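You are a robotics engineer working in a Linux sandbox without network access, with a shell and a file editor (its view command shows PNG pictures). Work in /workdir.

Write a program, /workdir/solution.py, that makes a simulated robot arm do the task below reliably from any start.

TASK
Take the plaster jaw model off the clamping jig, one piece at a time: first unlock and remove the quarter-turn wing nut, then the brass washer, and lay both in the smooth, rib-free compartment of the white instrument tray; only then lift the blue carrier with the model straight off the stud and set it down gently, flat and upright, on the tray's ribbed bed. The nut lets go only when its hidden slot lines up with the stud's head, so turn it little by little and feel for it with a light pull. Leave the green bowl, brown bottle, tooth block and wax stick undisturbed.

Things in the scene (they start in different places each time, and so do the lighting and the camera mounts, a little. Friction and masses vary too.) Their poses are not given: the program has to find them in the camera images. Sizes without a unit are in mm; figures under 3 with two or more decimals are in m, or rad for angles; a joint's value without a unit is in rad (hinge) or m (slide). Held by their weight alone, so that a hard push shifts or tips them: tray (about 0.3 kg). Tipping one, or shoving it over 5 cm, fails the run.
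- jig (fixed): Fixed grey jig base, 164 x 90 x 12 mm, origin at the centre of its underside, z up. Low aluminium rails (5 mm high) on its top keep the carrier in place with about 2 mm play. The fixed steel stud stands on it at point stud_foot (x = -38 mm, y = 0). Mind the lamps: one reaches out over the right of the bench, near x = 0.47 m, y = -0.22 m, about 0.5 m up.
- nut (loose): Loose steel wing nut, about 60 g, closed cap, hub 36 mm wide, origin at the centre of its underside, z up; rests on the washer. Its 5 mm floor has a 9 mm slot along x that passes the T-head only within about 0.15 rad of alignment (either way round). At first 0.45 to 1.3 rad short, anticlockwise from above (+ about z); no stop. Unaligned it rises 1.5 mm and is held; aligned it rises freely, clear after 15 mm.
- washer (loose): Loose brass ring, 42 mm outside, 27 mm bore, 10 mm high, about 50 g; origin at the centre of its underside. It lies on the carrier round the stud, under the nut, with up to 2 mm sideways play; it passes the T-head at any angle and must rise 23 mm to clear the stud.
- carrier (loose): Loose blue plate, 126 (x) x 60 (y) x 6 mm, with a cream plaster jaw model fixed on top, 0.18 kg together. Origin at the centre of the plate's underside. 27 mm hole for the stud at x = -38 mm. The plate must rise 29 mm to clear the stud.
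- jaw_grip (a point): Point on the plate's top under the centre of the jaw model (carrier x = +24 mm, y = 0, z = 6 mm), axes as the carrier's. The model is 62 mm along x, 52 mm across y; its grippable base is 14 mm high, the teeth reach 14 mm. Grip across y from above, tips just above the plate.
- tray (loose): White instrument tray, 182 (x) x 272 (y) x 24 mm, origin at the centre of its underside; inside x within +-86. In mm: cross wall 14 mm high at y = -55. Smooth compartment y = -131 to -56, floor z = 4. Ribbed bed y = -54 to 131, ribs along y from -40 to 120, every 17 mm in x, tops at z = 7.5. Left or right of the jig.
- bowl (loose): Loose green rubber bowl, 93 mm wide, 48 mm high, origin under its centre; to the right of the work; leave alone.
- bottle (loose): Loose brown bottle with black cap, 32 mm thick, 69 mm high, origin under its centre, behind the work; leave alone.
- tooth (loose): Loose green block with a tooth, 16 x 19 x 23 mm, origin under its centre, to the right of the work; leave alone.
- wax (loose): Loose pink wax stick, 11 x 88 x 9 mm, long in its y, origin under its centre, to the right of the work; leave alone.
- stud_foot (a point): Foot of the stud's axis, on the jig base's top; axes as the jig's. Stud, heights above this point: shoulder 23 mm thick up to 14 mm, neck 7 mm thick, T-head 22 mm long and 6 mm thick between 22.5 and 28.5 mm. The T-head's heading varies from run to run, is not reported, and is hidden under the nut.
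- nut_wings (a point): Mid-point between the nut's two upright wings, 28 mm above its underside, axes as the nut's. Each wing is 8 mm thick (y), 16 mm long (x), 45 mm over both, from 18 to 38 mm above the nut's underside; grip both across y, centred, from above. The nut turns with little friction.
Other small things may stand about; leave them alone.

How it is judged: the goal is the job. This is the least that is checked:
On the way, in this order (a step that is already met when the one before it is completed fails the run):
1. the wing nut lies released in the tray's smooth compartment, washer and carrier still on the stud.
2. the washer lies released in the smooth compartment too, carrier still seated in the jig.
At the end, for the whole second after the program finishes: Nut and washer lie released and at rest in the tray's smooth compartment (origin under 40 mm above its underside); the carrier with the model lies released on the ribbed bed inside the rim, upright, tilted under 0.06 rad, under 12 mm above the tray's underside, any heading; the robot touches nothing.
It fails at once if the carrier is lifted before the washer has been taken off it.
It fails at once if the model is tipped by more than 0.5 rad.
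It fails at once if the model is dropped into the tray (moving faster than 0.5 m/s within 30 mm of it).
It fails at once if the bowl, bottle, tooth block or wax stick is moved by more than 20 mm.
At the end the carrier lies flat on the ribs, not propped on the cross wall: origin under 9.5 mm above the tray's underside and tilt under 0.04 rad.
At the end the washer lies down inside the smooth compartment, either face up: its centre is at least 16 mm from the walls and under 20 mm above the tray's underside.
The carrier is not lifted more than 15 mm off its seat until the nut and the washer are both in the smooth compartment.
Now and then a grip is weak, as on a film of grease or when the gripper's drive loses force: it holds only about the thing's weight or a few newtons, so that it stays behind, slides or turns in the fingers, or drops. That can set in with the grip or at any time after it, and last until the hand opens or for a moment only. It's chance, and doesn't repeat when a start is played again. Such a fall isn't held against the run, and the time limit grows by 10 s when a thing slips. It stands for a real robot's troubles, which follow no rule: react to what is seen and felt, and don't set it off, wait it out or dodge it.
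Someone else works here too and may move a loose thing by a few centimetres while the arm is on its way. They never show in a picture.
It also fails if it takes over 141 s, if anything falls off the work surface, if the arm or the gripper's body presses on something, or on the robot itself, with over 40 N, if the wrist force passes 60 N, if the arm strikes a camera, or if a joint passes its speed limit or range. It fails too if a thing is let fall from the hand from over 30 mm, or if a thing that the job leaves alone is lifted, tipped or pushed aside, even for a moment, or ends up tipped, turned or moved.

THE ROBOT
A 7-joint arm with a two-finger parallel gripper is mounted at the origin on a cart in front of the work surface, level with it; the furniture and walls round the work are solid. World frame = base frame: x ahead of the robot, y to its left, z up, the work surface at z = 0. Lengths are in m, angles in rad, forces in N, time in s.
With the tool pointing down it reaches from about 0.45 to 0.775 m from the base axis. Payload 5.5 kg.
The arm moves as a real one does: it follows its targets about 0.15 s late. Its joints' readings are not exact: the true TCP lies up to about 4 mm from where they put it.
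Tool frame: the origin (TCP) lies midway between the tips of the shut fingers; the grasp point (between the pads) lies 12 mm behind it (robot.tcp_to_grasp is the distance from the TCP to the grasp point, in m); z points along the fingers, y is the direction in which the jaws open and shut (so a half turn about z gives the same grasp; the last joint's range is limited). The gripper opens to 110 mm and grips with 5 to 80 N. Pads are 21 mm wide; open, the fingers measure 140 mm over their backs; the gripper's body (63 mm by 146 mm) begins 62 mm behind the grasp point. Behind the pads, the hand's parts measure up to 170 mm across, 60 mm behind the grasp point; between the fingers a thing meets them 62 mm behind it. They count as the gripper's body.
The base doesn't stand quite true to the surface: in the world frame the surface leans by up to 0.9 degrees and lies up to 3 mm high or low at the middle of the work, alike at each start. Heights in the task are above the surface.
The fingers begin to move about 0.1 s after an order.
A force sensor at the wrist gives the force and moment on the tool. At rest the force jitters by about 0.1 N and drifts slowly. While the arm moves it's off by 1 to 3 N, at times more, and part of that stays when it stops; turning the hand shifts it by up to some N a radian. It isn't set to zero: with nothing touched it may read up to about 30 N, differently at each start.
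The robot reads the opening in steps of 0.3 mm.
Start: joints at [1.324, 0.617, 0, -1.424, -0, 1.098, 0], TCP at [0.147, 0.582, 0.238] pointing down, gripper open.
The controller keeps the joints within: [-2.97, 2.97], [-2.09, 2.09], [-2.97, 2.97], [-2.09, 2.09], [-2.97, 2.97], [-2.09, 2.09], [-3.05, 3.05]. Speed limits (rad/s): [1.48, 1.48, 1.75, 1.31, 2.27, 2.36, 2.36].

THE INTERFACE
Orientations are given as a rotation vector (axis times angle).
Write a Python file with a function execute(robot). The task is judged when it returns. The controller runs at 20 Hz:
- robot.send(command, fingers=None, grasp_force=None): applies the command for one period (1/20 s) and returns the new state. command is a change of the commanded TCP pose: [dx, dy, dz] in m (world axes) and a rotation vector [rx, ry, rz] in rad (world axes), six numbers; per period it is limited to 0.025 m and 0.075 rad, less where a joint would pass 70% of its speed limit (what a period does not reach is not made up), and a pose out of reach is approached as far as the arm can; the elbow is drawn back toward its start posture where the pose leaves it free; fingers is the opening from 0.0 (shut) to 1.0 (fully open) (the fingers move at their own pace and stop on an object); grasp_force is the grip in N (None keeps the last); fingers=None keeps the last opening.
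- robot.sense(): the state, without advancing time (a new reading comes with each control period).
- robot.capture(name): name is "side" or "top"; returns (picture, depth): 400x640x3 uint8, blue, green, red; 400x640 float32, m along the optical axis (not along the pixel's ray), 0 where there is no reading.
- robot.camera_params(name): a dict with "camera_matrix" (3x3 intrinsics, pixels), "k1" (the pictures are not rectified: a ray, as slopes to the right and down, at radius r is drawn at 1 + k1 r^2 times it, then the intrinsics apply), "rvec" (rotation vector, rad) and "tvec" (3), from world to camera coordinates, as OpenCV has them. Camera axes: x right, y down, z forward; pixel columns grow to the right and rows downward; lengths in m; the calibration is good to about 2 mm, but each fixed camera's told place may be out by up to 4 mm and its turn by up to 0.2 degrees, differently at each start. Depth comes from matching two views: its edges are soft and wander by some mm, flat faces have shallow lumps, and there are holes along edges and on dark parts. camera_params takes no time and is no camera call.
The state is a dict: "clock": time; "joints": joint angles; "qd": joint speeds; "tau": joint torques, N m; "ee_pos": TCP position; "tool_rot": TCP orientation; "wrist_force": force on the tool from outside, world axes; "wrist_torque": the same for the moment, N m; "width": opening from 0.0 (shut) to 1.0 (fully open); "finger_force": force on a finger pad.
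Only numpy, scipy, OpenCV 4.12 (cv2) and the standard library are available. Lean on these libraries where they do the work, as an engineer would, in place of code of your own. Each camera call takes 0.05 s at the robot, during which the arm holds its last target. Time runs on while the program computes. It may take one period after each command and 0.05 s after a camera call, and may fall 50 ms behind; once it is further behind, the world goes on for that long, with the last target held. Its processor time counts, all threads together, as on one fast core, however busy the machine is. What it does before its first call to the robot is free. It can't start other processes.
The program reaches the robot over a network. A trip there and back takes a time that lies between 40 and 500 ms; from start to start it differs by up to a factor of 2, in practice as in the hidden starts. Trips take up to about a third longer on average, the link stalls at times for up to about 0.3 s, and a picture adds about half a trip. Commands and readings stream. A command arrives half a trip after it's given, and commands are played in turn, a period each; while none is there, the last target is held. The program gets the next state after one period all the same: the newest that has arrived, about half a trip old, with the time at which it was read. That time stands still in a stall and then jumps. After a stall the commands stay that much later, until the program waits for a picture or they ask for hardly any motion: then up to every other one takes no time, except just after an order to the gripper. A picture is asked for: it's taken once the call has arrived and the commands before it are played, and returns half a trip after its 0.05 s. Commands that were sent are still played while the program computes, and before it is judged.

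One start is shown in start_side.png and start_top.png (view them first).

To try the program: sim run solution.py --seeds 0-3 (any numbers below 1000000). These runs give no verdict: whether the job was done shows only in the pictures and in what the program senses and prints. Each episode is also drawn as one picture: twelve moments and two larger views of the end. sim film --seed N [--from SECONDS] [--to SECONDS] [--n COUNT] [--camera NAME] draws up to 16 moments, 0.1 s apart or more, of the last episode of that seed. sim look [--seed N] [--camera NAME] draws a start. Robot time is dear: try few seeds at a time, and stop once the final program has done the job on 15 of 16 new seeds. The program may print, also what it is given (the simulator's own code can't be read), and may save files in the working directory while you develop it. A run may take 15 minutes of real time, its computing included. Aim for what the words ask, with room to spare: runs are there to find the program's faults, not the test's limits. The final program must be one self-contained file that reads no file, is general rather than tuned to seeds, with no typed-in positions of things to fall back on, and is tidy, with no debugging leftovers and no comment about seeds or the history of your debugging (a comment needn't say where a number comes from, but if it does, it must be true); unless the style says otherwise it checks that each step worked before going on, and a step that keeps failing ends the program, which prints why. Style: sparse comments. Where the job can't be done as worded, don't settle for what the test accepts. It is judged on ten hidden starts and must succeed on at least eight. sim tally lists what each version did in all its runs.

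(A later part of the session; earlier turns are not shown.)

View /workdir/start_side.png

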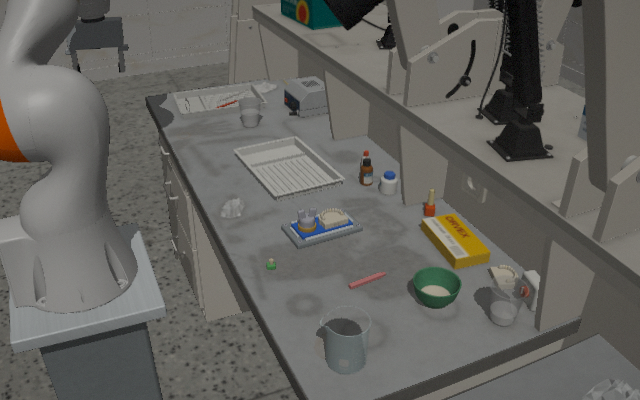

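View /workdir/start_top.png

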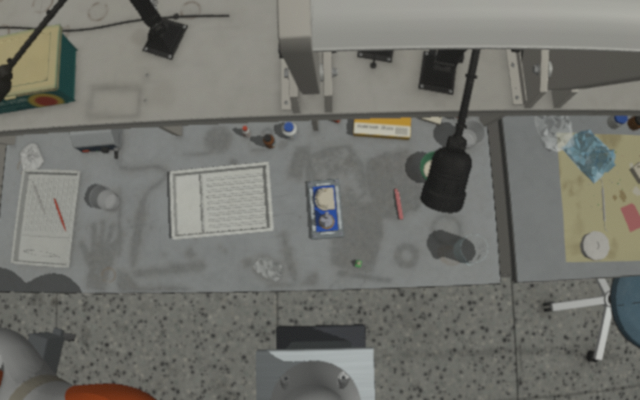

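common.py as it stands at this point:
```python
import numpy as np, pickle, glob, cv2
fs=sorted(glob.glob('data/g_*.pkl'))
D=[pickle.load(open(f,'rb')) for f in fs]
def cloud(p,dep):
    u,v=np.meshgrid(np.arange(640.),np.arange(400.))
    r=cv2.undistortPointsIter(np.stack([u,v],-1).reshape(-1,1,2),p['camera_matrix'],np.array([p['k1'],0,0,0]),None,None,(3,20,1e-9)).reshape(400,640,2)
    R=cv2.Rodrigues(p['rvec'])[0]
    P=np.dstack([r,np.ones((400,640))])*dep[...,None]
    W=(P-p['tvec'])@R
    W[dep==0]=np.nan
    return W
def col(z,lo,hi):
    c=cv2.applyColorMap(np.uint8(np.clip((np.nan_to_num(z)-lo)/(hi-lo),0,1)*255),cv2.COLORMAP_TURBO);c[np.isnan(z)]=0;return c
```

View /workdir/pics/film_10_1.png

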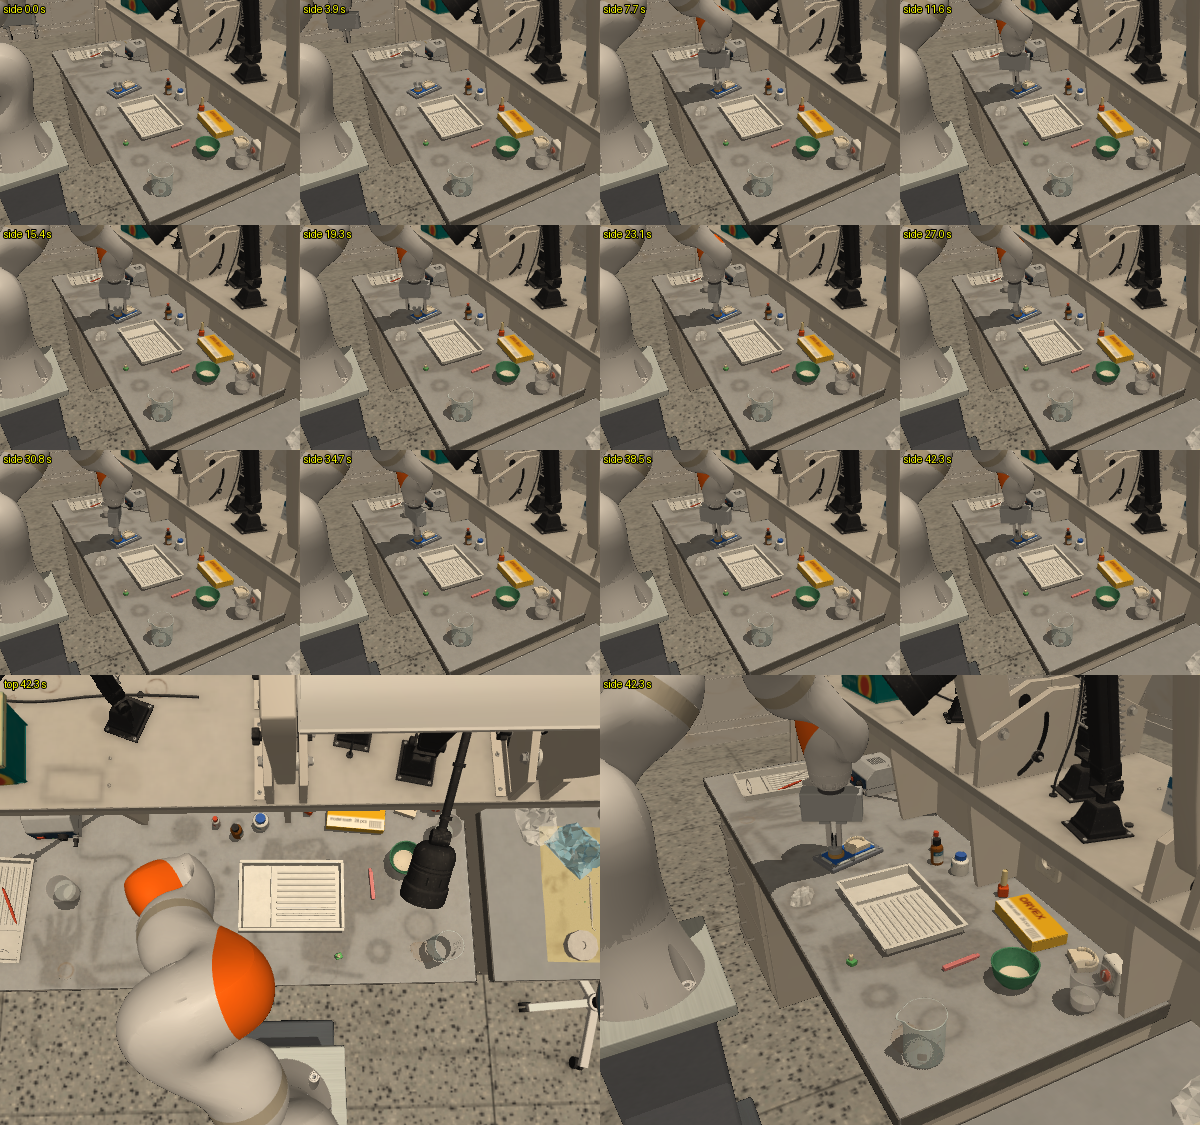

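```bash
cd /workdir; cat > fk.py <<'E'
import numpy as np
from scipy.spatial.transform import Rotation as Ro
def fk(q):
    R=np.eye(3);p=np.zeros(3);out=[]
    for a,ax,d in zip(q,['z','y','z','-y','z','y','z'],[.36,0,.42,0,.4,0,.126]):
        R=R@Ro.from_euler(ax[-1],-a if ax[0]=='-' else a).as_matrix();p=p+R[:,2]*d;out.append(p)
    return out[2],out[4],out[6],R
E
cat > view.py <<'E'
from common import *
from fk import fk
np.set_printoptions(precision=3,suppress=True,linewidth=200)
L=pickle.load(open('data/e_256.pkl','rb'))
for t,p,y,s in L[::25]:
    e,w,f,R=fk(s['joints']);print(t,round(y,2),s['joints'],e,w,f-s['ee_pos'])
P=[]
for d in D:
  for n in('top','side'):
    for k in d[n]:
        W=cloud(d[n+'_p'],k[1]).reshape(-1,3);P.append(W[(W[:,0]>.35)&(W[:,0]<.8)&(W[:,2]>.15)&(abs(W[:,1])<.6)&(W[:,2]<.9)])
P=np.vstack(P);np.save('data/obst.npy',P)
im=np.zeros((500,1200));
o=np.argsort(P[:,2]);P=P[o];im[np.int32((.8-P[:,0])*1000),np.int32((.6-P[:,1])*999)]=P[:,2]
im2=np.zeros((800,1200));Q=P[P[:,0]<.62];im2[np.int32((.9-Q[:,2])*1000),np.int32((.6-Q[:,1])*999)]=Q[:,0]
cv2.imwrite('a.png',np.vstack([col(im,.1,.8),col(im2,.3,.65)]))
Q=P[(P[:,0]<.6)&(P[:,1]<0)];print(np.percentile(Q,[.1,1,50,99,99.9],axis=0))
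E
python3 view.py
```

View /workdir/a.png

```text
go 4.47 [ 1.324  0.617 -0.    -1.424  0.     1.098 -0.   ] [0.059 0.236 0.702] [0.146 0.581 0.521] [-0.    -0.     0.157]
go 4.1 [ 1.096  0.556 -0.066 -1.571  0.041  1.013 -0.115] [0.101 0.197 0.717] [0.28  0.487 0.506] [-0.    -0.     0.157]
go 4.06 [ 0.71   0.639 -0.114 -1.515  0.081  0.991 -0.293] [0.19  0.163 0.697] [0.471 0.346 0.479] [-0.    -0.     0.157]
go 4.22 [ 0.515  0.738 -0.036 -1.628  0.036  0.775 -0.577] [0.246 0.139 0.671] [0.497 0.264 0.385] [-0.    -0.     0.157]
touch 4.22 [ 0.466  0.77  -0.015 -1.641  0.017  0.73  -0.638] [0.261 0.131 0.662] [0.503 0.246 0.364] [-0.    -0.     0.157]
touch 4.22 [ 0.462  0.777 -0.009 -1.641  0.011  0.723 -0.634] [0.264 0.131 0.66 ] [0.503 0.246 0.36 ] [-0.    -0.     0.157]
touch 4.22 [ 0.459  0.786 -0.006 -1.641  0.008  0.714 -0.631] [0.266 0.132 0.657] [0.503 0.246 0.355] [-0.    -0.     0.157]
touch 4.22 [ 0.457  0.794 -0.004 -1.64   0.005  0.706 -0.629] [0.269 0.132 0.655] [0.503 0.246 0.351] [-0.    -0.     0.157]
up 4.22 [ 0.456  0.793 -0.002 -1.64   0.004  0.707 -0.628] [0.269 0.132 0.655] [0.503 0.246 0.351] [-0.    -0.     0.157]
up 4.22 [ 0.456  0.783 -0.001 -1.641  0.003  0.716 -0.627] [0.266 0.13  0.658] [0.503 0.246 0.356] [-0.    -0.     0.157]
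up 4.22 [ 0.455  0.819 -0.    -1.639  0.002  0.682 -0.627] [0.276 0.135 0.647] [0.503 0.246 0.337] [-0.    -0.     0.157]
pinchx 4.22 [ 0.454  0.819 -0.001 -1.638  0.001  0.681 -0.626] [0.276 0.135 0.647] [0.503 0.245 0.337] [-0.    -0.     0.157]
pinchx 4.22 [ 0.454  0.819 -0.001 -1.638  0.001  0.681 -0.626] [0.276 0.135 0.647] [0.503 0.245 0.337] [-0.    -0.     0.157]
open 4.22 [ 0.454  0.819 -0.    -1.638  0.001  0.681 -0.626] [0.276 0.135 0.647] [0.503 0.245 0.337] [-0.    -0.     0.157]
open 3.59 [ 0.47   0.82  -0.021 -1.639  0.026  0.682 -0.554] [0.274 0.139 0.647] [0.503 0.246 0.336] [-0.    -0.     0.157]
open 2.65 [ 0.663  0.843 -0.293 -1.639  0.335  0.709  0.665] [0.247 0.193 0.64 ] [0.502 0.246 0.336] [-0.     0.     0.157]
pinchy 2.65 [ 0.593  0.83  -0.193 -1.639  0.221  0.694  0.767] [0.257 0.173 0.644] [0.502 0.246 0.336] [-0.     0.     0.157]
pinchy 2.65 [ 0.545  0.824 -0.125 -1.639  0.143  0.687  0.825] [0.264 0.16  0.645] [0.502 0.246 0.336] [-0.     0.     0.157]
pinchy 2.65 [ 0.514  0.822 -0.081 -1.639  0.092  0.684  0.863] [0.268 0.151 0.646] [0.502 0.246 0.336] [-0.     0.     0.157]
null 2.65 [ 0.494  0.821 -0.053 -1.639  0.06   0.683  0.887] [0.271 0.146 0.646] [0.502 0.246 0.336] [-0.     0.     0.157]
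null 2.65 [ 0.481  0.82  -0.035 -1.639  0.038  0.683  0.903] [0.272 0.142 0.646] [0.502 0.246 0.336] [-0.     0.     0.157]
pull 2.65 [ 0.472  0.82  -0.023 -1.639  0.024  0.682  0.913] [0.274 0.14  0.647] [0.502 0.246 0.336] [-0.     0.     0.157]
pull 2.65 [ 0.466  0.817 -0.015 -1.639  0.015  0.685  0.92 ] [0.273 0.138 0.648] [0.502 0.246 0.338] [-0.     0.     0.157]
turn 2.66 [ 0.463  0.815 -0.01  -1.639  0.009  0.688  0.925] [0.273 0.136 0.648] [0.502 0.246 0.339] [-0.     0.     0.157]
turn 2.91 [ 0.435  0.816  0.028 -1.64  -0.034  0.686  0.794] [0.277 0.129 0.648] [0.502 0.246 0.339] [-0.     0.     0.157]
turn 3.16 [ 0.405  0.814  0.067 -1.642 -0.078  0.688  0.577] [0.281 0.12  0.648] [0.502 0.245 0.339] [-0.     0.     0.157]
turn 3.41 [ 0.384  0.812  0.093 -1.645 -0.108  0.689  0.34 ] [0.283 0.114 0.649] [0.502 0.243 0.34 ] [-0.     0.     0.157]
turn 3.66 [ 0.368  0.811  0.109 -1.648 -0.126  0.689  0.101] [0.284 0.11  0.649] [0.502 0.24  0.34 ] [-0.     0.     0.157]
turn 3.91 [ 0.357  0.816  0.12  -1.649 -0.138  0.686 -0.143] [0.287 0.107 0.648] [0.503 0.238 0.338] [0.    0.    0.157]
turn 4.16 [ 0.351  0.818  0.126 -1.647 -0.145  0.684 -0.362] [0.288 0.105 0.647] [0.504 0.238 0.337] [-0.    -0.     0.157]
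turn 4.25 [ 0.351  0.818  0.123 -1.646 -0.141  0.685 -0.578] [0.288 0.105 0.647] [0.505 0.237 0.338] [-0.    -0.     0.157]
[[ 0.429 -0.408  0.216]
 [ 0.435 -0.377  0.52 ]
 [ 0.564 -0.222  0.855]
 [ 0.599 -0.003  0.9  ]
 [ 0.6   -0.     0.9  ]]
```

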